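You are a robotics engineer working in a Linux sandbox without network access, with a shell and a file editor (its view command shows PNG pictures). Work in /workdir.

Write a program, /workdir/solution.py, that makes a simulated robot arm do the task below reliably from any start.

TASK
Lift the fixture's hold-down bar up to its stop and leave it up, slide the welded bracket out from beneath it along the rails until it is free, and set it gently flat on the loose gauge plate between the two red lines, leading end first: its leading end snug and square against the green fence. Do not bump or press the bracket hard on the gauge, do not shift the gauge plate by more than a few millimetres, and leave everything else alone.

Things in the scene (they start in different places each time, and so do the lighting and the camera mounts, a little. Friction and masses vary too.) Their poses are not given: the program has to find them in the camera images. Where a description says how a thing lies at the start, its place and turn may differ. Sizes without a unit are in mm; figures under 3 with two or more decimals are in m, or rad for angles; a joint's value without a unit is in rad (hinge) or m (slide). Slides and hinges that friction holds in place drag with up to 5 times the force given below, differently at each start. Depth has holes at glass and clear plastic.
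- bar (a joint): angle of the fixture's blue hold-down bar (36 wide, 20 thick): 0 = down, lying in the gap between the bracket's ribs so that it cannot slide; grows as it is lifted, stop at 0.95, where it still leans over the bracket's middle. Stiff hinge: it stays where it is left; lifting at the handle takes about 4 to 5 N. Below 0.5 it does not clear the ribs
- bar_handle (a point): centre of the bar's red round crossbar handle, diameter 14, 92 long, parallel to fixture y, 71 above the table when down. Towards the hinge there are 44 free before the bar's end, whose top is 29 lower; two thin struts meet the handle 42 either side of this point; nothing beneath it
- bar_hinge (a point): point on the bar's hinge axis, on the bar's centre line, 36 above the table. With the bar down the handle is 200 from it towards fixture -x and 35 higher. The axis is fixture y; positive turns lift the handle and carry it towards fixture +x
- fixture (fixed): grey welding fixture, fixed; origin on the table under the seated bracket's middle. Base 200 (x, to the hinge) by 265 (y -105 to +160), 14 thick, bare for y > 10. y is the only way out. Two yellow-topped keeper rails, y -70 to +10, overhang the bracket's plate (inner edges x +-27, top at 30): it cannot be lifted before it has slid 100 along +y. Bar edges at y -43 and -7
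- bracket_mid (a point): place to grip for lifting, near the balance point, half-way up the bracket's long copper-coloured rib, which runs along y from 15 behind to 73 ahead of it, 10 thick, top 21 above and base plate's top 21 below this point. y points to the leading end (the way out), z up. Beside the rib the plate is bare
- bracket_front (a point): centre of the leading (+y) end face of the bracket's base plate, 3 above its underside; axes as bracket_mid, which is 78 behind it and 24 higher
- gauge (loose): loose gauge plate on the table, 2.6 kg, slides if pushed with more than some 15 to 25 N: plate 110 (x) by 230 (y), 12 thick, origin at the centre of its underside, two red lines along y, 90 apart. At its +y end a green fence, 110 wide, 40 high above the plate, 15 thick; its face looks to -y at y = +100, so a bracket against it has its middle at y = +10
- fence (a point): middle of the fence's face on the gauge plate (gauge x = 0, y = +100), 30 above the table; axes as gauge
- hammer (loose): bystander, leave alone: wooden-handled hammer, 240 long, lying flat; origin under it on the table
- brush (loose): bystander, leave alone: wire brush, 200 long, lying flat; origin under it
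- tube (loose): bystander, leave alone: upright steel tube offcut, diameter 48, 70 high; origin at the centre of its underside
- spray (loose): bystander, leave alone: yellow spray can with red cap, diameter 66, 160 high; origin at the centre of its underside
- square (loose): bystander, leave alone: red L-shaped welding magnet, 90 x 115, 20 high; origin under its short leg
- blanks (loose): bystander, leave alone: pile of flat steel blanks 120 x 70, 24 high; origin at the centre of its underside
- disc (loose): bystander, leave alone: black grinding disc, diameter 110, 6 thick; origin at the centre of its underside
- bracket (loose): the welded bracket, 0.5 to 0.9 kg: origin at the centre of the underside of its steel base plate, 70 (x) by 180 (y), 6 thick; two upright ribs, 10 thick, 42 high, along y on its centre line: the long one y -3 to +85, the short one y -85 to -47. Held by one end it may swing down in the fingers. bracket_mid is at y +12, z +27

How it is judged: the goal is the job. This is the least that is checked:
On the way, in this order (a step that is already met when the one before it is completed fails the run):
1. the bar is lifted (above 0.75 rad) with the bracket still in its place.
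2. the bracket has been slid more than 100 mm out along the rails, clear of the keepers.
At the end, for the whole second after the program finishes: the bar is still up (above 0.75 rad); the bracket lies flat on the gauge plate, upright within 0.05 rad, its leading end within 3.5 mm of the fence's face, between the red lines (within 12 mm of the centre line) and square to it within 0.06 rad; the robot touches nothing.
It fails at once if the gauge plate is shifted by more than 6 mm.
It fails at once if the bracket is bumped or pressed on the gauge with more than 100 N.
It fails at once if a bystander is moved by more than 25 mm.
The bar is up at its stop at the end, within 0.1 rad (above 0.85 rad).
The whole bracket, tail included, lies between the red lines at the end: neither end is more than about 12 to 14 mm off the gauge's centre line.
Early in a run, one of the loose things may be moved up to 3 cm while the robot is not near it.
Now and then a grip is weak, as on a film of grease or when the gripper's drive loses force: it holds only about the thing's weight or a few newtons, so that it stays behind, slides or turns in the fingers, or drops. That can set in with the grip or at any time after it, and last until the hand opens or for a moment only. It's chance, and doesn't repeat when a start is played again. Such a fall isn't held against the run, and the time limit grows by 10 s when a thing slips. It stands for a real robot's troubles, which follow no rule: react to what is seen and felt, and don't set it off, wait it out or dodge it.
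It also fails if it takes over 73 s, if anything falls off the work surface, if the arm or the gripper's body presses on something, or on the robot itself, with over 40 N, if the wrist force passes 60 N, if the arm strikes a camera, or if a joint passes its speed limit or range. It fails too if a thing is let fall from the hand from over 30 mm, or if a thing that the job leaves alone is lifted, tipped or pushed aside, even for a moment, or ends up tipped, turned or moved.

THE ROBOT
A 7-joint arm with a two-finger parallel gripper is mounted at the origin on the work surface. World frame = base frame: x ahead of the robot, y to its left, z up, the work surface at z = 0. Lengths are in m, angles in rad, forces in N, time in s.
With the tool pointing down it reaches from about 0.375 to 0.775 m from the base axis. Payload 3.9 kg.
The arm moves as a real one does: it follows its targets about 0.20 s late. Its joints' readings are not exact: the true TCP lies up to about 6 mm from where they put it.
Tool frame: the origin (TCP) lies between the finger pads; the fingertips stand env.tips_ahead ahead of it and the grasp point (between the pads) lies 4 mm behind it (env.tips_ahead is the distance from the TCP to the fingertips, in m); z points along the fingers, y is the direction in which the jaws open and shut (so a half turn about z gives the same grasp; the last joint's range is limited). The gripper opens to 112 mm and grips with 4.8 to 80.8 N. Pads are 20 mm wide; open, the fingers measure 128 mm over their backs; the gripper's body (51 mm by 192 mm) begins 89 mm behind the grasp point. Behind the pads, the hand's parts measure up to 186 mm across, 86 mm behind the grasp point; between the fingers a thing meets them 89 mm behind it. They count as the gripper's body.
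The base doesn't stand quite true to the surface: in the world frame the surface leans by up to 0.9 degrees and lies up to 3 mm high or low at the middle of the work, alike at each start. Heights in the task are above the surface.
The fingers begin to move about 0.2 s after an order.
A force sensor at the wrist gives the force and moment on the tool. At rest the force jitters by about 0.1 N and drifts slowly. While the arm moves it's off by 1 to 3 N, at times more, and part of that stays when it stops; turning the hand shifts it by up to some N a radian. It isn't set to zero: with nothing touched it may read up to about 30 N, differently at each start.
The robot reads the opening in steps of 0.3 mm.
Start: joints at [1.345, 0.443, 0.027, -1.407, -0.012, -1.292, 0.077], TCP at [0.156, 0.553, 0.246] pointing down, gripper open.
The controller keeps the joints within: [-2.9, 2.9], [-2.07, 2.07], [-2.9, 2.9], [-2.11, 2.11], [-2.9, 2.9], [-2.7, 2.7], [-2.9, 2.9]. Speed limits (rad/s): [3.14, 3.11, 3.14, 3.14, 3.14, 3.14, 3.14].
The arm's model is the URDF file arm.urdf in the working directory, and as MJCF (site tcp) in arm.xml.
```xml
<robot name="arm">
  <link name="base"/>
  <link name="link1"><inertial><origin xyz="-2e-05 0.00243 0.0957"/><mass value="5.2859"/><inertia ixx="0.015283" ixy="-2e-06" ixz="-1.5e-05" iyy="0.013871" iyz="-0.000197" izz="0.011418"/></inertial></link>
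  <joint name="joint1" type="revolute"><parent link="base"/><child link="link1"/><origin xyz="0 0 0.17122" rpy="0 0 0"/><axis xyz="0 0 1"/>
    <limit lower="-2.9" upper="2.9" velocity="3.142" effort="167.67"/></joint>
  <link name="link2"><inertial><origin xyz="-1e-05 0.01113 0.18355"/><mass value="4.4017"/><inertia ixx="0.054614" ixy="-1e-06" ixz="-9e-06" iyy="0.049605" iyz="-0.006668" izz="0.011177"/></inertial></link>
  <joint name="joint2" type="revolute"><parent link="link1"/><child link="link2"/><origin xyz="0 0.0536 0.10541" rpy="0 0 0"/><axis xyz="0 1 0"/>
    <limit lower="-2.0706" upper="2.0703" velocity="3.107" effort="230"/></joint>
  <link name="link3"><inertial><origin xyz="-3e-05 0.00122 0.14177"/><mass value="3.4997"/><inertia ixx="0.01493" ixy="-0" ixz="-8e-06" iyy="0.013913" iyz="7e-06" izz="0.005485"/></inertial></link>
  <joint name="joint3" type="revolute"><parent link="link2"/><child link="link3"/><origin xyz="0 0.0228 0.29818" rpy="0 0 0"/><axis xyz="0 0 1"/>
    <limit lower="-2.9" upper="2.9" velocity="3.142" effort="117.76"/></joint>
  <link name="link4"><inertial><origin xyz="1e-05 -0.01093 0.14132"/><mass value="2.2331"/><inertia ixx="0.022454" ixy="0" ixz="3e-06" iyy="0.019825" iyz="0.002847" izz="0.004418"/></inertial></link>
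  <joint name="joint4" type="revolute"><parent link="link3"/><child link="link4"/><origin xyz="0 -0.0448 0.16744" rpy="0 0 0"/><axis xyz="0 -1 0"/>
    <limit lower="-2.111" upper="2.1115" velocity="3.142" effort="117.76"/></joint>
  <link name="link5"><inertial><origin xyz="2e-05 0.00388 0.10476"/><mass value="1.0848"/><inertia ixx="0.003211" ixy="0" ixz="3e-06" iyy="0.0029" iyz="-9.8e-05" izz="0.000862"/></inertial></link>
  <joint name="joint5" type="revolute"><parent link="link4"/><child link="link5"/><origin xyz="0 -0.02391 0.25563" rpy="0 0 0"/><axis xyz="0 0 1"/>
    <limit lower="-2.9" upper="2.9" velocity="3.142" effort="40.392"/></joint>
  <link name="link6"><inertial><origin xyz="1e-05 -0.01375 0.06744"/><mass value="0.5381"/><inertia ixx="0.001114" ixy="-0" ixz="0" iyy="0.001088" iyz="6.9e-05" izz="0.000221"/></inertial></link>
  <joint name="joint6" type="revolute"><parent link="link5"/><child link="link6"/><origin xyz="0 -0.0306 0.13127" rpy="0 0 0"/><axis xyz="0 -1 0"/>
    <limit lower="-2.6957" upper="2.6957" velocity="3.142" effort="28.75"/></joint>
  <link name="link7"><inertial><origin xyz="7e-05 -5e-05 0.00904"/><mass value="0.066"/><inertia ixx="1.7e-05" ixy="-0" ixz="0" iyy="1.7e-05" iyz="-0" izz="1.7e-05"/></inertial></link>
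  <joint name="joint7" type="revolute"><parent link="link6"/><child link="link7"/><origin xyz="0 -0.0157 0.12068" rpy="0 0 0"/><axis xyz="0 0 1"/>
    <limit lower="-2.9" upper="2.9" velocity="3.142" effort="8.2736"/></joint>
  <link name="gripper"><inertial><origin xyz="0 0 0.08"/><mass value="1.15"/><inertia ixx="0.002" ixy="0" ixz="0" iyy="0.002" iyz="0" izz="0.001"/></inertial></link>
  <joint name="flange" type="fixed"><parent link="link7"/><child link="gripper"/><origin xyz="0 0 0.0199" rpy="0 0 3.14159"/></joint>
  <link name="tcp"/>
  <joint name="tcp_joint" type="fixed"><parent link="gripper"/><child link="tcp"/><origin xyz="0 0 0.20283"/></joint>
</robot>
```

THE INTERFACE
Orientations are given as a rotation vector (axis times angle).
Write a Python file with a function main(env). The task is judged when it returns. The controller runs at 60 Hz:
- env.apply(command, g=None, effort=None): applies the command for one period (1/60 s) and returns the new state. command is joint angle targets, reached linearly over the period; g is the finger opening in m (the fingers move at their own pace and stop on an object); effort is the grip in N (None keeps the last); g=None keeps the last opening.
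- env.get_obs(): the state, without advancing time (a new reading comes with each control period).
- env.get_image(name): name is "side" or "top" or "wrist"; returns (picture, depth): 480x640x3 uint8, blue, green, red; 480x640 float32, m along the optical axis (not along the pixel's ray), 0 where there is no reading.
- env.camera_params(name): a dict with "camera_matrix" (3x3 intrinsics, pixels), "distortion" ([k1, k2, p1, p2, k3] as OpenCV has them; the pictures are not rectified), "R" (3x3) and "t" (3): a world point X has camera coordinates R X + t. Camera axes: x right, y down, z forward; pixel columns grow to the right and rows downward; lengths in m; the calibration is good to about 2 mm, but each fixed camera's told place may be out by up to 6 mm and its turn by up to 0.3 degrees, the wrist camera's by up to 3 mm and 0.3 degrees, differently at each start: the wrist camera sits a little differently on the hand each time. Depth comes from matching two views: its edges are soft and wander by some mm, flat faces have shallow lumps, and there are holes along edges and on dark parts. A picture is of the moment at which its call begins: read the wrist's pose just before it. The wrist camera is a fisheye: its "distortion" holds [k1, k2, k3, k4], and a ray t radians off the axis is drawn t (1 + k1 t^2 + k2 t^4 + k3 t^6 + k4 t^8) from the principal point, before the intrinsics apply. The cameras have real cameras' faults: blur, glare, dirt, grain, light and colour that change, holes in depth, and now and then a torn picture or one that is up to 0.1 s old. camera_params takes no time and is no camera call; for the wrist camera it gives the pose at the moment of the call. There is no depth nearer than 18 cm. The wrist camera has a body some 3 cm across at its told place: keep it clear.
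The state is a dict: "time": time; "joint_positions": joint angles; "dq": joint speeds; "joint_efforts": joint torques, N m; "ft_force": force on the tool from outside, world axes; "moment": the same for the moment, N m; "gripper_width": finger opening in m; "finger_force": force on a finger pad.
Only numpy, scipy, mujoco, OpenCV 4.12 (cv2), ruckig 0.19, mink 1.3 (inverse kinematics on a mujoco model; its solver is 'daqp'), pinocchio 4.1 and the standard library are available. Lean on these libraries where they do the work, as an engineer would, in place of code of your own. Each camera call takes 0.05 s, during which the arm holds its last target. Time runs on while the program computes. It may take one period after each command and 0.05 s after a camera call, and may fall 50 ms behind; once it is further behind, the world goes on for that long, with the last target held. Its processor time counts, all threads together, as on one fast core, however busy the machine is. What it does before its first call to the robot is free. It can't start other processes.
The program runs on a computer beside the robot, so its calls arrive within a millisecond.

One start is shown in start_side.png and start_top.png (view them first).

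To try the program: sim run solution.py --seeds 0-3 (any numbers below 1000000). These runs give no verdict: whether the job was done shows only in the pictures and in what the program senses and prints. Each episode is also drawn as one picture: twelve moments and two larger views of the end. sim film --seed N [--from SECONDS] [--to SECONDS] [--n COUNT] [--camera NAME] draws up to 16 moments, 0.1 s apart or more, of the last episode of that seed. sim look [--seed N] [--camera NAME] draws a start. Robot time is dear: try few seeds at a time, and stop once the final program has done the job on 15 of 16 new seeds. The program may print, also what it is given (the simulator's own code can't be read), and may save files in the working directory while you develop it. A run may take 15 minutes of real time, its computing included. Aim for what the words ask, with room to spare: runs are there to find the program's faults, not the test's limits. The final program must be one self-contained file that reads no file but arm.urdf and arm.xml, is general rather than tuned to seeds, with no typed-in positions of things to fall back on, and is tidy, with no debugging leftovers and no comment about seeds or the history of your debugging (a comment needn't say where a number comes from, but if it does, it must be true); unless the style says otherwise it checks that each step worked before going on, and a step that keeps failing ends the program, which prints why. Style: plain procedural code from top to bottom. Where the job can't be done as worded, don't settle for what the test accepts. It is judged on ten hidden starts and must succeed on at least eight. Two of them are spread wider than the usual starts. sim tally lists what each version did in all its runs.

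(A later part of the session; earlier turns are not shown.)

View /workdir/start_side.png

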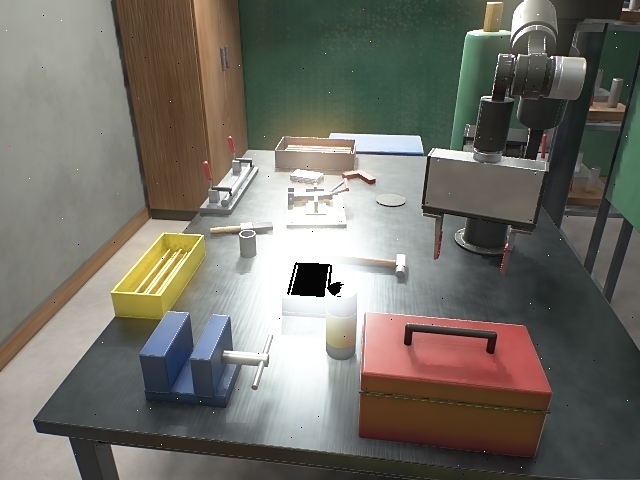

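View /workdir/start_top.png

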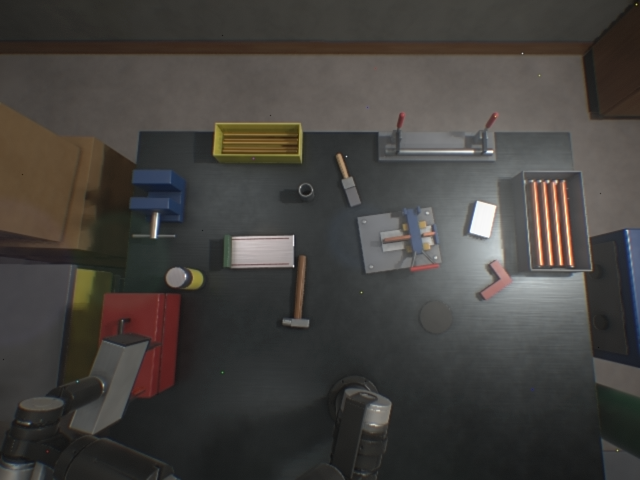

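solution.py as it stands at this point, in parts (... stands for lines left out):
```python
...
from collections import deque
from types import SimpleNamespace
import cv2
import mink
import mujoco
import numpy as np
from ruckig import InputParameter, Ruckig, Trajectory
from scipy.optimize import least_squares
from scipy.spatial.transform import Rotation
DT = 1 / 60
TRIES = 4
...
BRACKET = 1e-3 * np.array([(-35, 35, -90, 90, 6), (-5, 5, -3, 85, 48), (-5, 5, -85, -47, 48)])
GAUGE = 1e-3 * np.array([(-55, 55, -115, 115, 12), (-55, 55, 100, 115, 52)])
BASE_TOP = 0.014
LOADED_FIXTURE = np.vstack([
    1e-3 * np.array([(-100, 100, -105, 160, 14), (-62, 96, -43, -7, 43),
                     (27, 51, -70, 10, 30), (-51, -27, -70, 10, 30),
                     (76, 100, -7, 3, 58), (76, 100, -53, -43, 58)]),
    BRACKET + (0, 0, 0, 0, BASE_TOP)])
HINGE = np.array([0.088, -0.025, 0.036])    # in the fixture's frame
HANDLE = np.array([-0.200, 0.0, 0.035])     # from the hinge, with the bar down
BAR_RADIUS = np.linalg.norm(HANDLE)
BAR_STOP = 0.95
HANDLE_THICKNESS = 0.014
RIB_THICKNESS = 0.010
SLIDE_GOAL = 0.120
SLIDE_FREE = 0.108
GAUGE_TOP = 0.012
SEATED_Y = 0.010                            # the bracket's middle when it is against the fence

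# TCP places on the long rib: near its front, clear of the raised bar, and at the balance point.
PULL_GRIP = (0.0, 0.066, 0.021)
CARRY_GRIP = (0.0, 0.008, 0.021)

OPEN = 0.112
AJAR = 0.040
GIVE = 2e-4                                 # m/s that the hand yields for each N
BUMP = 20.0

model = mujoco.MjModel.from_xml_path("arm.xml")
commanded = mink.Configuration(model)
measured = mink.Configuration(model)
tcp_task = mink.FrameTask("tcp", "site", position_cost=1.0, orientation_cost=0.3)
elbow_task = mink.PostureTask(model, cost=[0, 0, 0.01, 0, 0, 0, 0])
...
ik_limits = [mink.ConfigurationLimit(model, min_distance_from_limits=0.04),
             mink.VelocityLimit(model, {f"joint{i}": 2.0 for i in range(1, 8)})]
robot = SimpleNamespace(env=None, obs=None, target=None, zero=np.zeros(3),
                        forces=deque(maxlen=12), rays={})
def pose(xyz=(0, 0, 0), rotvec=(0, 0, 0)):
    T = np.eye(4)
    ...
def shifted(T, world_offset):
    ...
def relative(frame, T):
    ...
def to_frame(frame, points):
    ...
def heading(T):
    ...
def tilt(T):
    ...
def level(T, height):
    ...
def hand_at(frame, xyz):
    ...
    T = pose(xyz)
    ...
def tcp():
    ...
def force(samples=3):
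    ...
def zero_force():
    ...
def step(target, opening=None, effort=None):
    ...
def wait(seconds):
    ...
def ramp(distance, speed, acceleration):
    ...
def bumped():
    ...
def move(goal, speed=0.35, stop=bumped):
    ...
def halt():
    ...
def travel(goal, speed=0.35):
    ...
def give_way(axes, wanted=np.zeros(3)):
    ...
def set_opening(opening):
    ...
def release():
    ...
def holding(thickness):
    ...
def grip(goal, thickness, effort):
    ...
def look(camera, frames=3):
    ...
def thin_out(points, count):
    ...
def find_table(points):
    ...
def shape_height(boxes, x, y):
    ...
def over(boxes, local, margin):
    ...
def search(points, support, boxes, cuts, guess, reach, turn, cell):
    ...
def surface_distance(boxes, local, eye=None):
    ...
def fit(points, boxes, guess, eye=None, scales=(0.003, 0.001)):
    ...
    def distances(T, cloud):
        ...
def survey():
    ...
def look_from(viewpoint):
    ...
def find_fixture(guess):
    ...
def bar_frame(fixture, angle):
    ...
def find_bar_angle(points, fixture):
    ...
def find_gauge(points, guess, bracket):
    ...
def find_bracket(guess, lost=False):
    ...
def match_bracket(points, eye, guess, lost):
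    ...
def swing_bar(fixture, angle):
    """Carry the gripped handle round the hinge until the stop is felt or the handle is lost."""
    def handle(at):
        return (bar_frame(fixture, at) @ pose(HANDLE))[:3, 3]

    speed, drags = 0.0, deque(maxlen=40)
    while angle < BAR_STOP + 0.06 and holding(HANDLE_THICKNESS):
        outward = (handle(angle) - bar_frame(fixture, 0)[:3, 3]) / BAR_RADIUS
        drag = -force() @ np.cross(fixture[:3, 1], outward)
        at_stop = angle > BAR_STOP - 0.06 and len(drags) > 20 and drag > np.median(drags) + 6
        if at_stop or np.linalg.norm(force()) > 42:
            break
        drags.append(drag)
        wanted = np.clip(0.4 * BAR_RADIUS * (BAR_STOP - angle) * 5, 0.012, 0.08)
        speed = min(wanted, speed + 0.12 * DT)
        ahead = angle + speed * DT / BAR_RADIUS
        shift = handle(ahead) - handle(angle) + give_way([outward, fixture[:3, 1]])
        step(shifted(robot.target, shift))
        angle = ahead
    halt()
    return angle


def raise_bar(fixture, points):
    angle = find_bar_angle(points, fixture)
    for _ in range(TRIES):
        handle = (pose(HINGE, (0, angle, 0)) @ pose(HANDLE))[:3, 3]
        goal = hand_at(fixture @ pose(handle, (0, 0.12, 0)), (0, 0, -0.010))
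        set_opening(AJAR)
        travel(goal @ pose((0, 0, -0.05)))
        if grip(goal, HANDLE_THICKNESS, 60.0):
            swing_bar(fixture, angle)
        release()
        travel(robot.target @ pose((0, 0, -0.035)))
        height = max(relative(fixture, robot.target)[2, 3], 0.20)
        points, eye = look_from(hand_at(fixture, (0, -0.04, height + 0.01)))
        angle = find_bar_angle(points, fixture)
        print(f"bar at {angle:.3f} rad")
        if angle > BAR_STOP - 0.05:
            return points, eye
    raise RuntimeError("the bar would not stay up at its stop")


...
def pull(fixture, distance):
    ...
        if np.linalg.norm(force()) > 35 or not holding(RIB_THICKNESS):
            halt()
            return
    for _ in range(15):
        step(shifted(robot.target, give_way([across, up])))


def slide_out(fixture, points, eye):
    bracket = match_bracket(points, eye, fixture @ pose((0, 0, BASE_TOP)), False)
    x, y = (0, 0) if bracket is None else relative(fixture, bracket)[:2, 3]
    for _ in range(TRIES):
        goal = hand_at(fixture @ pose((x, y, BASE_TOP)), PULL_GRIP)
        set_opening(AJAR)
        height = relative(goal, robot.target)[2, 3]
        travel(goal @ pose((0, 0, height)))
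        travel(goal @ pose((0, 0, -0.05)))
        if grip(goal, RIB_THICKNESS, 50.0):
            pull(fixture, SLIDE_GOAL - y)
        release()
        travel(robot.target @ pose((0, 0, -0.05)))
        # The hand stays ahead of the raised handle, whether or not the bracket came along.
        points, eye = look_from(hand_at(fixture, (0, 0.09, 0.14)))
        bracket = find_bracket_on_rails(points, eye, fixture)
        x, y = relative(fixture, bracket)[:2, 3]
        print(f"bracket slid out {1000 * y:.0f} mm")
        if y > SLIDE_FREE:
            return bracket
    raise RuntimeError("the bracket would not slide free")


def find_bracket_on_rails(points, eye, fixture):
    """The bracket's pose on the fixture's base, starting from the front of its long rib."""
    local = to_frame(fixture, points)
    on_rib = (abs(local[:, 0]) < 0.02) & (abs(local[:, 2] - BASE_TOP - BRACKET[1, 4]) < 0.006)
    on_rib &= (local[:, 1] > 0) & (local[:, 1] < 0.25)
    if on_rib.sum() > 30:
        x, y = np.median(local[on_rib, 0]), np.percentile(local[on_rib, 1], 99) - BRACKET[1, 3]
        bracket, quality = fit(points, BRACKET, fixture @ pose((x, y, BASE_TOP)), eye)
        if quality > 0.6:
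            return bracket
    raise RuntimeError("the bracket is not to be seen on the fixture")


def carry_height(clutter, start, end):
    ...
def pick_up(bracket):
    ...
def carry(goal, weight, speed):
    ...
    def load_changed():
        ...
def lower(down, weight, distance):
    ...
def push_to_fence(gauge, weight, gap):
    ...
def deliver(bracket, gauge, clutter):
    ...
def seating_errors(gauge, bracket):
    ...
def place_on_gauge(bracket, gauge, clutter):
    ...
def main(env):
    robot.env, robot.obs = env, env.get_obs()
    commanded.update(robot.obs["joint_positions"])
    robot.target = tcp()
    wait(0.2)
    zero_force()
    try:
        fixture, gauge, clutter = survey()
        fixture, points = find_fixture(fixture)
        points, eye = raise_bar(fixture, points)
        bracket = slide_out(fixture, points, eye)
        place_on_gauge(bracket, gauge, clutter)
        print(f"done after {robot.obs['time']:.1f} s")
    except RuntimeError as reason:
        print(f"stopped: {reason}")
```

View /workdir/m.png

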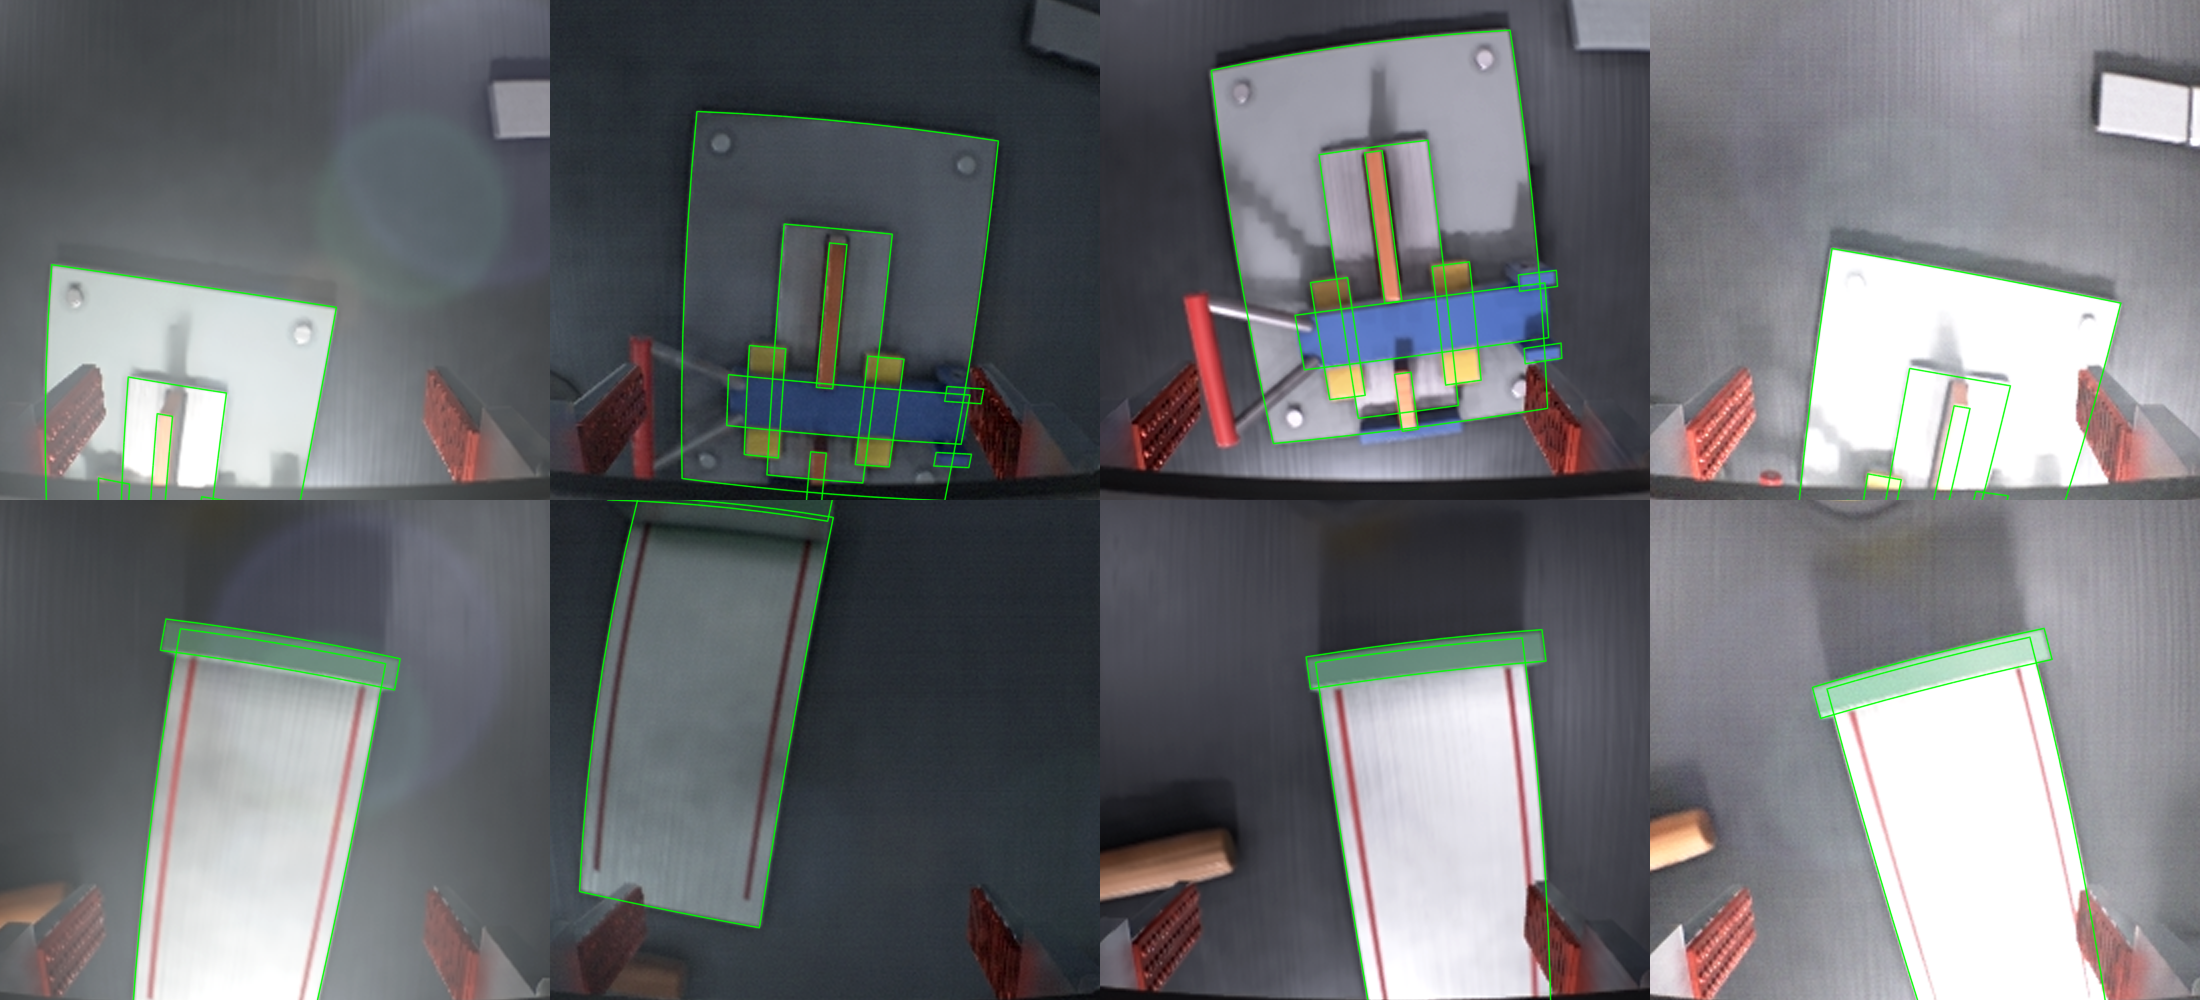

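```bash
cd /workdir; python3 - <<'E'
s=open('solution.py').read()
s=s.replace("""    bracket = match_bracket(points, eye, fixture @ pose((0, 0, BASE_TOP)), False)
    x, y = (0, 0) if bracket is None else relative(fixture, bracket)[:2, 3]
""","""    x, y = relative(fixture, find_bracket_on_rails(points, eye, fixture))[:2, 3]
""")
open('solution.py','w').write(s)
E
cat > footer.py <<'E'

# ---- development wrapper
import pickle as _pk, os as _os, time as _tm, traceback as _tb
np.set_printoptions(precision=3,suppress=True,linewidth=200)
_L=[]; _V=[]; _EV=[]; _stack=[]
def _P(T): return np.r_[T[:3,3]*1000,heading(T),T[:2,2]]
def _fmt(r):
    if isinstance(r,tuple): return ' '.join(_fmt(x) for x in r)
    if isinstance(r,np.ndarray): return str(_P(r)) if r.shape==(4,4) else ''
    return f'{r:.3f}' if isinstance(r,float) else str(r)
def _wrap(n,show=True):
    f=globals()[n]
    def g(*a,**k):
        t0=robot.obs['time']; _stack.append(n); i0=len(_L)
        try: r=f(*a,**k)
        finally: _stack.pop()
        _EV.append((n,t0,robot.obs['time'],[x for x in a if not(isinstance(x,np.ndarray) and x.size>100)]))
        pk=max([np.linalg.norm(l[7:10]) for l in _L[i0:]],default=0)
        if show: print(f"  [{t0:5.1f}-{robot.obs['time']:5.1f}] {n} pk{pk:.0f} -> {_fmt(r)}")
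        return r
    globals()[n]=g
for _n in _SHOW: _wrap(_n)
_step=step
def step(T,opening=None,effort=None):
    if _HOOK: opening,effort=_HOOK(opening,effort)
    _step(T,opening,effort); o=robot.obs
    _L.append(np.r_[o['time'],T[:3,3],tcp()[:3,3],o['ft_force']-robot.zero,o['moment'],o['gripper_width'],o['finger_force'],o['joint_positions']])
_main=main
class _Env:
    def __init__(s,e): s.e=e; s.tips_ahead=e.tips_ahead; s.apply=e.apply; s.get_obs=e.get_obs; s.camera_params=e.camera_params; s.t=None
    def get_image(s,n):
        c=s.e.camera_params(n); r=s.e.get_image(n)
        if s.t!=robot.obs['time']: _V.append(dict(n=n,t=robot.obs['time'],c=c,im=r[0],de=[],hand=tcp(),stack=list(_stack))); s.t=robot.obs['time']
        _V[-1]['de'].append(r[1].astype('f4')); return r
def main(env):
    try: _main(_Env(env))
    except Exception: print(_tb.format_exc())
    L=np.array(_L); ff=L[:,14]
    fn=f'data/r_{int(_tm.time())%100000}_{_os.getpid()}.pkl'; _pk.dump(dict(L=L,V=_V,EV=_EV),open(fn,'wb')); print(fn)
E
cat > mk.sh <<'E'
#!/bin/bash
# usage: mk.sh [hookfile]
( cat solution.py; echo "_HOOK=None"; echo "_SHOW='${SHOW:-survey find_fixture fit grip swing_bar pull pick_up carry carry_height lower push_to_fence find_gauge}'.split()"; [ -n "$1" ] && cat $1; cat footer.py ) > dbg.py
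E
chmod +x mk.sh; ./mk.sh; sim run dbg.py --seeds 0-1
```

```text
seed 0: ran (15.41 s, 0.46 s of it while the program computed)
  peaks (forces smoothed over 0.04 s; joint_speed as a share of its limit): {'wrist_N': 16.35, 'joint_speed': 0.32}
  printed:
      [  0.2-  0.2] survey pk0 -> [ 566.995 -288.003   -0.555   -0.166    0.005    0.003] [574.991 263.994  -2.388   0.218   0.005   0.003] 
      [  4.3-  4.3] fit pk0 -> [ 556.764 -279.733    0.809   -0.187    0.013   -0.004] 0.924
      [  0.2-  4.3] find_fixture pk4 -> [ 556.764 -279.733    0.809   -0.187    0.013   -0.004] 
      [  5.4-  7.5] grip pk4 -> True
      [  7.5- 12.2] swing_bar pk17 -> 1.009
    bar at 0.943 rad
      [ 13.9- 13.9] fit pk0 -> [ 558.293 -278.153   14.859   -0.176    0.015    0.003] 0.452
    stopped: the bracket is not to be seen on the fixture
    data/r_17253_5517.pkl
seed 1: ran (14.98 s, 0.5 s of it while the program computed)
  peaks (forces smoothed over 0.04 s; joint_speed as a share of its limit): {'wrist_N': 17.5, 'joint_speed': 0.32}
  printed:
      [  0.2-  0.2] survey pk0 -> [ 558.991 -175.999   -1.598   -0.07     0.006   -0.001] [462.994 360.001  -0.571  -0.166   0.006  -0.001] 
      [  4.1-  4.1] fit pk0 -> [ 550.254 -181.361   -0.21    -0.083    0.011   -0.004] 0.937
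      [  0.2-  4.1] find_fixture pk4 -> [ 550.254 -181.361   -0.21    -0.083    0.011   -0.004] 
      [  5.2-  7.2] grip pk13 -> True
      [  7.2- 11.8] swing_bar pk18 -> 0.997
    bar at 0.944 rad
      [ 13.5- 13.5] fit pk0 -> [ 553.534 -180.803   14.084   -0.034    0.01     0.004] 0.436
    stopped: the bracket is not to be seen on the fixture
    data/r_17252_5518.pkl
seed 0 drawn, picture: /workdir/pics/film_7_0.png
seed 1 drawn, picture: /workdir/pics/film_7_1.png
2 run
```

```bash
cd /workdir; cat > lg.py <<'E'
import pickle,sys,numpy as np,cv2
np.set_printoptions(precision=1,suppress=True,linewidth=220,threshold=100000)
D=pickle.load(open(sys.argv[1],'rb')); L=D['L']
if len(sys.argv)>2:
    t0,t1,k=map(float,sys.argv[2:5]); s=(L[:,0]>=t0)&(L[:,0]<=t1); l=L[s][::int(k)]
    print('t*10 target xyz | meas-target | F | M*10 | w ff'); print(np.c_[l[:,0]*10,l[:,1:4]*1000,(l[:,4:7]-l[:,1:4])*1000,l[:,7:10],l[:,10:13]*10,l[:,13]*1000,l[:,14]])
else:
    V=[v for v in D['V'] if v['n']=='wrist']; c=[]
    for v in V:
        d=v['de'][0]; lo,hi=np.percentile(d[:300,150:500][d[:300,150:500]>0],[0.5,99.5])
        I=np.vstack([v['im'][:340,80:560],cv2.applyColorMap(np.clip((d[:340,80:560]-lo)/(hi-lo)*255,0,255).astype('u1'),cv2.COLORMAP_TURBO)]); cv2.putText(I,f"{v['t']:.1f}",(5,20),0,.7,(255,255,255),2); c.append(I)
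    while len(c)%4: c.append(c[0]*0)
    cv2.imwrite('m.png',np.vstack([np.hstack(c[i:i+4]) for i in range(0,len(c),4)]))
E
python3 lg.py data/r_17252_5518.pkl 6 12.3 5; python3 lg.py data/r_17252_5518.pkl
```

View /workdir/m.png

```text
t*10 target xyz | meas-target | F | M*10 | w ff
[[  60.   436.4 -197.2   63.9    0.1    0.2    2.8   -0.7   -0.9   -0.1   -1.1   -1.2   -0.6   39.9    0. ]
 [  60.8  436.4 -197.2   63.9    0.1    0.2    1.1    0.8   -0.5    0.2   -1.    -1.4   -0.7   39.9    0. ]
 [  61.7  436.4 -197.2   63.9    0.2    0.1    0.6    0.3   -0.4   -0.1   -1.1   -1.4   -0.6   39.9    0. ]
 [  62.5  436.4 -197.2   63.9    0.2    0.1    0.5    0.1   -0.     0.1   -1.    -1.3   -0.6   39.9    0. ]
 [  63.3  436.4 -197.2   63.9    0.2    0.1    0.4   -0.3    0.1   -0.1   -1.1   -1.3   -0.7   39.9    0. ]
 [  64.2  436.4 -197.2   63.9    0.2    0.1    0.3   -0.2   -0.     0.1   -1.    -1.4   -0.6   39.9    0. ]
 [  65.   436.4 -197.2   63.9    0.1    0.1    0.2   -0.1   -0.2    0.    -1.    -1.3   -0.6   39.6    0. ]
 [  65.8  436.4 -197.2   63.9    0.1    0.2    0.1   -0.1   -0.1    0.1   -1.1   -1.3   -0.7   32.2    0. ]
 [  66.7  436.4 -197.2   63.9    0.1    0.2    0.1   -0.1   -0.1    0.3   -1.1   -1.3   -0.6   22.5    0. ]
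 [  67.5  436.4 -197.2   63.9    1.8   -0.1   -0.2    5.9    5.3    0.7   11.2  -12.    -2.9   13.7   10. ]
 [  68.3  436.5 -197.2   63.9    1.7   -0.1   -0.2    5.2    6.2   -0.4   12.6  -11.7   -3.2   13.4   27.8]
 [  69.2  436.6 -197.2   63.8    1.7   -0.1   -0.2    5.4    6.2   -0.7   12.3  -12.2   -3.5   13.1   45.7]
 [  70.   436.7 -197.2   63.8    1.6   -0.1   -0.2    5.8    6.2   -0.8   12.2  -12.7   -3.8   13.1   60. ]
 [  70.8  436.8 -197.2   63.8    1.5   -0.1   -0.1    5.8    6.1   -0.6   12.2  -12.8   -3.8   13.1   60. ]
 [  71.7  436.9 -197.2   63.8    1.4   -0.1   -0.1    5.8    6.1   -0.8   12.2  -12.8   -3.7   13.1   60. ]
 [  72.5  437.  -197.2   63.8    1.3   -0.1   -0.1    5.7    6.1   -0.8   12.2  -12.8   -3.7   13.1   60. ]
 [  73.3  437.2 -197.1   64.5    1.1   -0.2   -0.8    5.7    6.1   -0.8   12.3  -12.8   -3.7   13.1   60. ]
 [  74.2  437.6 -197.    65.9    0.7   -0.3   -2.2    5.6    6.1   -0.9   12.2  -12.8   -3.6   13.1   60. ]
 [  75.   438.2 -197.    68.2    0.1   -0.3   -4.5    5.7    6.2   -0.7   12.2  -12.8   -3.5   13.1   60. ]
 [  75.8  439.  -196.9   71.3   -0.7   -0.3   -7.6    8.2    4.9   -4.     9.7  -19.1   -3.2   13.1   60. ]
 [  76.7  440.1 -196.9   75.1   -1.7   -0.3  -10.9    9.3    4.6   -8.9   10.4  -22.1   -3.4   13.1   60. ]
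 [  77.5  441.5 -197.    79.7   -2.9   -0.3  -14.2   10.3    6.8   -8.6   14.9  -24.1   -3.9   13.1   60. ]
 [  78.3  443.3 -197.    85.1   -4.3   -0.3  -17.5    9.5    6.9   -9.7   12.4  -22.8   -3.6   13.1   60. ]
 [  79.2  445.5 -197.1   91.2   -5.7   -0.3  -19.8    9.1    5.6  -11.2   11.9  -20.3   -3.5   13.1   60. ]
 [  80.   448.  -197.2   97.4   -7.    -0.2  -21.1    9.2    5.9  -12.8   10.6  -16.9   -3.5   13.1   60. ]
 [  80.8  450.7 -197.3  103.5   -8.2   -0.2  -21.7    8.2    5.5  -13.7   10.   -14.    -3.9   13.1   60. ]
 [  81.7  453.6 -197.5  109.5   -9.4   -0.2  -21.9    7.5    5.   -13.4   10.4  -11.5   -4.3   13.1   60. ]
 [  82.5  456.7 -197.6  115.4  -10.5   -0.2  -22.     4.1    4.7  -12.8    8.3   -8.3   -3.9   13.1   60. ]
 [  83.3  459.9 -197.8  121.2  -11.6   -0.2  -21.9    3.7    3.8  -12.5    7.4   -3.9   -3.8   13.1   60. ]
 [  84.2  463.3 -198.1  127.   -12.7   -0.1  -21.8    2.3    3.8  -11.7    6.6   -1.1   -3.6   13.1   60. ]
 [  85.   466.9 -198.3  132.6  -13.3   -0.1  -20.7   -0.3    2.1  -12.2    3.4    4.9   -3.    13.1   60. ]
 [  85.8  470.6 -198.6  138.1  -13.2   -0.1  -18.2   -3.8    2.2  -10.     1.8   12.4   -2.6   13.1   60. ]
 [  86.7  474.4 -198.9  143.6  -12.9   -0.1  -15.9   -7.1    1.    -8.1    0.6   18.    -2.3   13.1   60. ]
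 [  87.5  478.4 -199.3  148.9  -13.2   -0.1  -14.8   -6.7    0.5   -7.1    0.2   21.1   -2.2   13.1   60. ]
 [  88.3  482.6 -199.6  154.1  -13.8   -0.   -14.3   -8.9    0.4   -6.1    1.    22.9   -2.3   13.1   60. ]
 [  89.2  486.9 -200.   159.1  -14.2   -0.   -13.5   -9.6    1.4   -7.2    1.5   21.8   -2.3   13.1   60. ]
 [  90.   491.4 -200.4  164.1  -14.3   -0.   -12.3   -8.1    0.6   -6.6    1.3   22.6   -2.4   13.1   60. ]
 [  90.8  496.  -200.8  168.8  -14.    -0.1  -10.7   -6.1    0.5   -8.     2.    18.9   -2.6   13.1   60. ]
 [  91.7  500.9 -201.2  173.4  -13.4   -0.2   -8.8   -5.     1.2   -8.7    2.2   15.6   -2.5   13.1   60. ]
 [  92.5  505.9 -201.6  177.8  -13.5   -0.2   -7.7   -5.2    1.6   -7.9    2.5   16.    -2.5   13.1   60. ]
 [  93.3  511.  -202.   182.   -14.    -0.2   -7.2   -5.9    1.    -8.     2.1   16.2   -2.4   13.1   60. ]
 [  94.2  516.3 -202.5  186.1  -14.7   -0.2   -6.7   -6.7    1.5   -7.8    1.8   18.3   -2.4   13.1   60. ]
 [  95.   521.5 -202.9  189.9  -15.2   -0.2   -6.1   -7.4    1.    -6.9    1.7   21.1   -2.4   13.1   60. ]
 [  95.8  526.1 -203.3  193.1  -14.9   -0.2   -5.1   -8.6    2.2   -4.9    1.9   23.8   -2.2   13.1   60. ]
 [  96.7  530.1 -203.6  195.6  -14.1   -0.4   -3.8   -9.     1.7   -2.2    3.8   27.5   -2.5   13.1   60. ]
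 [  97.5  533.5 -203.9  197.8  -13.1   -0.5   -2.5   -9.9    2.4   -0.7    4.6   28.6   -2.6   13.1   60. ]
 [  98.3  536.3 -204.1  199.5  -11.9   -0.7   -1.4  -10.     1.3   -2.6    2.9   28.6   -2.4   13.1   60. ]
 [  99.2  538.7 -204.3  201.   -10.9   -0.8   -0.4  -10.5    1.8   -1.5    3.    28.2   -2.3   13.1   60. ]
 [ 100.   540.8 -204.4  202.2  -10.    -0.9    0.4  -10.     2.1   -2.     3.7   29.3   -2.4   13.1   60. ]
 [ 100.8  542.6 -204.6  203.2   -9.2   -1.     1.    -9.6    1.7   -1.7    3.6   29.8   -2.5   13.1   60. ]
 [ 101.7  544.  -204.7  204.1   -8.4   -1.1    1.6  -10.5    2.1   -0.7    3.7   30.1   -2.5   13.1   60. ]
 [ 102.5  545.3 -204.8  204.8   -7.8   -1.2    2.   -10.4    1.9   -0.9    3.9   29.9   -2.5   13.1   60. ]
 [ 103.3  546.3 -204.8  205.4   -7.2   -1.3    2.4  -10.     1.2   -0.7    3.    29.4   -2.4   13.1   60. ]
 [ 104.2  547.2 -204.9  206.    -6.8   -1.3    2.6  -10.8    1.3   -0.6    2.6   28.6   -2.3   13.1   60. ]
 [ 105.   548.1 -205.   206.5   -6.4   -1.4    2.8   -9.9    1.4   -1.2    2.3   29.5   -2.2   13.1   60. ]
 [ 105.8  548.9 -205.   207.    -6.4   -1.4    2.9  -10.4    1.6   -0.6    2.5   28.5   -2.3   13.1   60. ]
 [ 106.7  549.8 -205.1  207.5   -6.2   -1.4    3.   -10.3    1.4   -1.4    2.6   28.7   -2.2   13.1   60. ]
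 [ 107.5  550.7 -205.2  207.9   -6.3   -1.4    2.9  -10.1    1.1   -2.2    2.    29.4   -2.2   13.1   60. ]
 [ 108.3  551.6 -205.2  208.4   -6.2   -1.5    3.   -10.2    2.    -1.     2.9   28.3   -2.3   13.1   60. ]
 [ 109.2  552.5 -205.3  208.9   -6.2   -1.5    3.    -9.8    1.4   -1.8    2.1   28.9   -2.3   13.1   60. ]
 [ 110.   553.3 -205.4  209.3   -6.3   -1.5    3.    -9.7    0.9   -0.4    2.6   27.7   -2.3   13.1   60. ]
 [ 110.8  554.2 -205.4  209.8   -6.1   -1.5    3.1  -10.3    1.4   -1.3    2.4   28.3   -2.3   13.1   60. ]
 [ 111.7  555.1 -205.5  210.3   -6.3   -1.5    3.    -9.9    0.9   -2.2    2.1   29.    -2.2   13.1   60. ]
 [ 112.5  556.  -205.6  210.7   -6.1   -1.6    3.1   -9.7    1.4   -1.3    2.8   28.    -2.3   13.1   60. ]
 [ 113.3  556.9 -205.6  211.1   -6.2   -1.6    3.1  -10.     1.4   -2.1    2.1   28.5   -2.2   13.1   60. ]
 [ 114.2  557.8 -205.7  211.6   -6.3   -1.6    3.1   -9.4    1.4   -0.8    2.6   27.6   -2.3   13.1   60. ]
 [ 115.   558.7 -205.8  212.    -6.5   -1.6    3.1  -11.3   -0.    -4.8   -0.    29.9   -1.9   13.1   60. ]
 [ 115.8  559.6 -205.9  212.4   -7.4   -1.5    2.7  -13.3    0.2   -5.1    0.3   34.    -1.9   13.1   60. ]
 [ 116.7  560.5 -206.   212.8   -8.3   -1.4    2.3  -15.5   -0.2   -6.8    0.2   37.5   -1.7   13.1   60. ]
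 [ 117.5  552.3 -207.3  215.1   -0.     0.     0.   -13.8   -0.7   -8.6   -2.    33.6   -1.4   13.1   60. ]
 [ 118.3  552.3 -207.3  215.1   -0.     0.     0.1  -11.8   -1.3   -3.3   -2.8   27.    -1.1   13.4   40. ]
 [ 119.2  552.3 -207.3  215.1   -0.     0.     0.1   -9.9   -2.    -5.4   -4.5   21.7   -0.9   13.4   40. ]
 [ 120.   552.3 -207.3  215.1    0.3    0.     0.3   -1.7   -2.2   -1.    -3.2    2.9   -0.5   14.8    0.9]
 [ 120.8  552.3 -207.3  215.1    0.5    0.1    0.3    0.8    0.    -0.5   -0.6   -1.9   -0.8   22.8    0. ]
 [ 121.7  552.3 -207.3  215.2    0.7    0.     0.2    0.3   -0.1   -0.1   -1.    -1.6   -0.7   33.1    0. ]
 [ 122.5  552.7 -207.4  218.2    0.4   -0.    -2.9    0.2   -0.4   -0.3   -1.3   -1.5   -0.7   38.8    0. ]]
```

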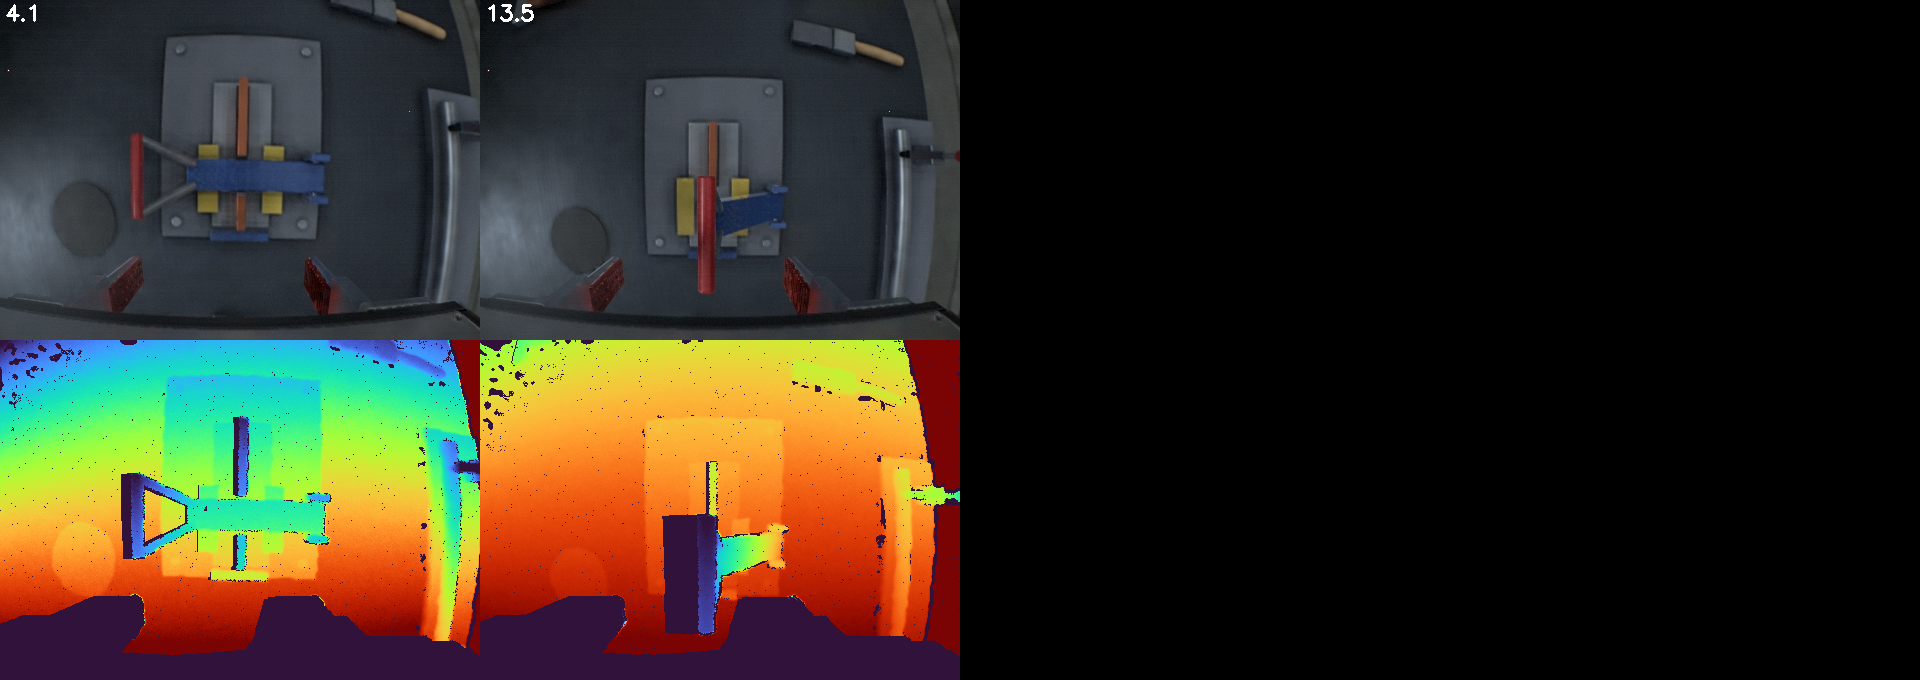

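```bash
cd /workdir; python3 - <<'E'
s=open('solution.py').read()
def R(a,b):
    global s
    assert a in s,a
    s=s.replace(a,b)
R("""def slide_out(fixture, points, eye):
    x, y = relative(fixture, find_bracket_on_rails(points, eye, fixture))[:2, 3]
""","""def slide_out(fixture):
    x, y = 0.0, 0.0
""")
R("""        points, eye = raise_bar(fixture, points)
        bracket = slide_out(fixture, points, eye)
""","""        raise_bar(fixture, points)
        bracket = slide_out(fixture)
""")
R("            return points, eye\n","            return\n")
R("points, eye = look_from(hand_at(fixture, (0, -0.04,","points, _ = look_from(hand_at(fixture, (0, -0.04,")
R("""    on_rib = (abs(local[:, 0]) < 0.02) & (abs(local[:, 2] - BASE_TOP - BRACKET[1, 4]) < 0.006)
    on_rib &= (local[:, 1] > 0) & (local[:, 1] < 0.25)
""","""    in_the_open = (local[:, 1] > 0.014) & (local[:, 1] < 0.25) & (local[:, 2] < 0.07)
    points, local = points[in_the_open], local[in_the_open]
    on_rib = (abs(local[:, 0]) < 0.02) & (abs(local[:, 2] - BASE_TOP - BRACKET[1, 4]) < 0.006)
""")
R("GIVE = 2e-4","GIVE = 6e-4")
R("while angle < BAR_STOP + 0.06 and","while angle < BAR_STOP + 0.12 and")
R("np.clip(0.4 * BAR_RADIUS * (BAR_STOP - angle) * 5, 0.012, 0.08)","np.clip(3 * BAR_RADIUS * (BAR_STOP - angle), 0.02, 0.09)")
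open('solution.py','w').write(s)
E
./mk.sh; sim run dbg.py --seeds 0-1
```

```text
seed 0: ran (36.28 s, 0.68 s of it while the program computed)
  peaks (forces smoothed over 0.04 s; joint_speed as a share of its limit): {'wrist_N': 15.81, 'joint_speed': 0.32}
  printed:
      [  0.2-  0.2] survey pk0 -> [ 566.995 -288.003   -0.555   -0.166    0.005    0.003] [574.991 263.994  -2.388   0.218   0.005   0.003] 
      [  4.4-  4.4] fit pk0 -> [ 556.768 -279.758    0.801   -0.191    0.013   -0.004] 0.919
      [  0.2-  4.4] find_fixture pk4 -> [ 556.768 -279.758    0.801   -0.191    0.013   -0.004] 
      [  5.5-  7.5] grip pk3 -> True
      [  7.5- 11.3] swing_bar pk17 -> 1.019
    bar at 0.944 rad
      [ 14.8- 16.9] grip pk8 -> True
      [ 16.9- 19.3] pull pk8 -> None
      [ 21.4- 21.4] fit pk0 -> [ 578.441 -166.309   13.671   -0.19     0.017   -0.003] 0.998
    bracket slid out 116 mm
      [ 22.1- 24.3] grip pk8 -> True
      [ 21.4- 25.4] pick_up pk10 -> 8.572
      [ 25.4- 25.4] carry_height pk0 -> 0.036
      [ 25.4- 25.7] carry pk9 -> True
      [ 25.7- 28.2] carry pk11 -> True
      [ 28.6- 28.6] fit pk0 -> [586.166 212.75   35.988   0.204   0.004  -0.   ] 1.000
      [ 28.6- 28.6] fit pk0 -> [563.332 258.387  -1.971   0.257   0.019   0.005] 0.952
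      [ 28.6- 28.6] find_gauge pk0 -> [563.332 258.387  -1.971   0.257   0.019   0.005]
      [ 28.6- 29.7] carry pk10 -> True
      [ 29.7- 30.1] carry pk9 -> True
      [ 30.4- 31.3] lower pk9 -> True
      [ 31.3- 32.7] push_to_fence pk11 -> True
      [ 34.7- 34.7] fit pk0 -> [558.129 273.203   9.778   0.269   0.021   0.006] 0.946
      [ 34.7- 34.7] fit pk0 -> [562.406 259.378  -2.246   0.258   0.017   0.005] 0.995
      [ 34.7- 34.7] find_gauge pk0 -> [562.406 259.378  -2.246   0.258   0.017   0.005]
    gap -4.4 mm, off centre 1.8 mm, skew 0.011 rad, tilt 0.003 rad, fence felt: True
    done after 34.7 s
    data/r_17321_7784.pkl
seed 1: ran (42.31 s, 0.66 s of it while the program computed)
  peaks (forces smoothed over 0.04 s; joint_speed as a share of its limit): {'wrist_N': 18.57, 'joint_speed': 0.32}
  printed:
      [  0.2-  0.2] survey pk0 -> [ 558.991 -175.999   -1.598   -0.07     0.006   -0.001] [462.994 360.001  -0.571  -0.166   0.006  -0.001] 
      [  4.1-  4.1] fit pk0 -> [ 549.94  -180.817   -0.191   -0.09     0.011   -0.003] 0.936
      [  0.2-  4.1] find_fixture pk4 -> [ 549.94  -180.817   -0.191   -0.09     0.011   -0.003] 
      [  5.2-  7.2] grip pk15 -> True
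      [  7.2- 10.8] swing_bar pk20 -> 0.993
    bar at 0.948 rad
      [ 14.2- 16.3] grip pk6 -> True
      [ 16.3- 17.5] pull pk3 -> None
      [ 19.5- 19.5] fit pk0 -> [ 549.247 -164.933   13.147   -0.063    0.011    0.001] 1.000
    bracket slid out 16 mm
      [ 20.5- 22.6] grip pk7 -> True
      [ 22.6- 24.8] pull pk7 -> None
      [ 26.9- 26.9] fit pk0 -> [559.521 -60.718  12.945  -0.079   0.012  -0.   ] 0.998
    bracket slid out 120 mm
      [ 27.6- 29.8] grip pk4 -> True
      [ 26.9- 30.9] pick_up pk9 -> 7.914
      [ 30.9- 30.9] carry_height pk0 -> 0.048
      [ 30.9- 31.4] carry pk9 -> True
      [ 31.4- 33.9] carry pk10 -> True
      [ 34.3- 34.3] fit pk0 -> [451.684 308.717  48.317  -0.177   0.003   0.   ] 0.999
      [ 34.3- 34.3] fit pk0 -> [461.758 345.524  -2.392  -0.185   0.016   0.007] 0.946
      [ 34.3- 34.3] find_gauge pk0 -> [461.758 345.524  -2.392  -0.185   0.016   0.007]
      [ 34.3- 35.3] carry pk9 -> True
      [ 35.3- 36.0] carry pk9 -> True
      [ 36.2- 37.1] lower pk8 -> True
      [ 37.1- 38.8] push_to_fence pk9 -> True
      [ 40.7- 40.7] fit pk0 -> [463.555 360.799   9.404  -0.176   0.015   0.007] 0.942
      [ 40.7- 40.7] fit pk0 -> [460.921 346.191  -2.487  -0.183   0.016   0.006] 0.992
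      [ 40.7- 40.7] find_gauge pk0 -> [460.921 346.191  -2.487  -0.183   0.016   0.006]
    gap -4.7 mm, off centre 0.8 mm, skew 0.007 rad, tilt 0.002 rad, fence felt: True
    done after 40.7 s
    data/r_17339_7785.pkl
seed 0 drawn, picture: /workdir/pics/film_9_0.png
seed 1 drawn, picture: /workdir/pics/film_9_1.png
2 run
```

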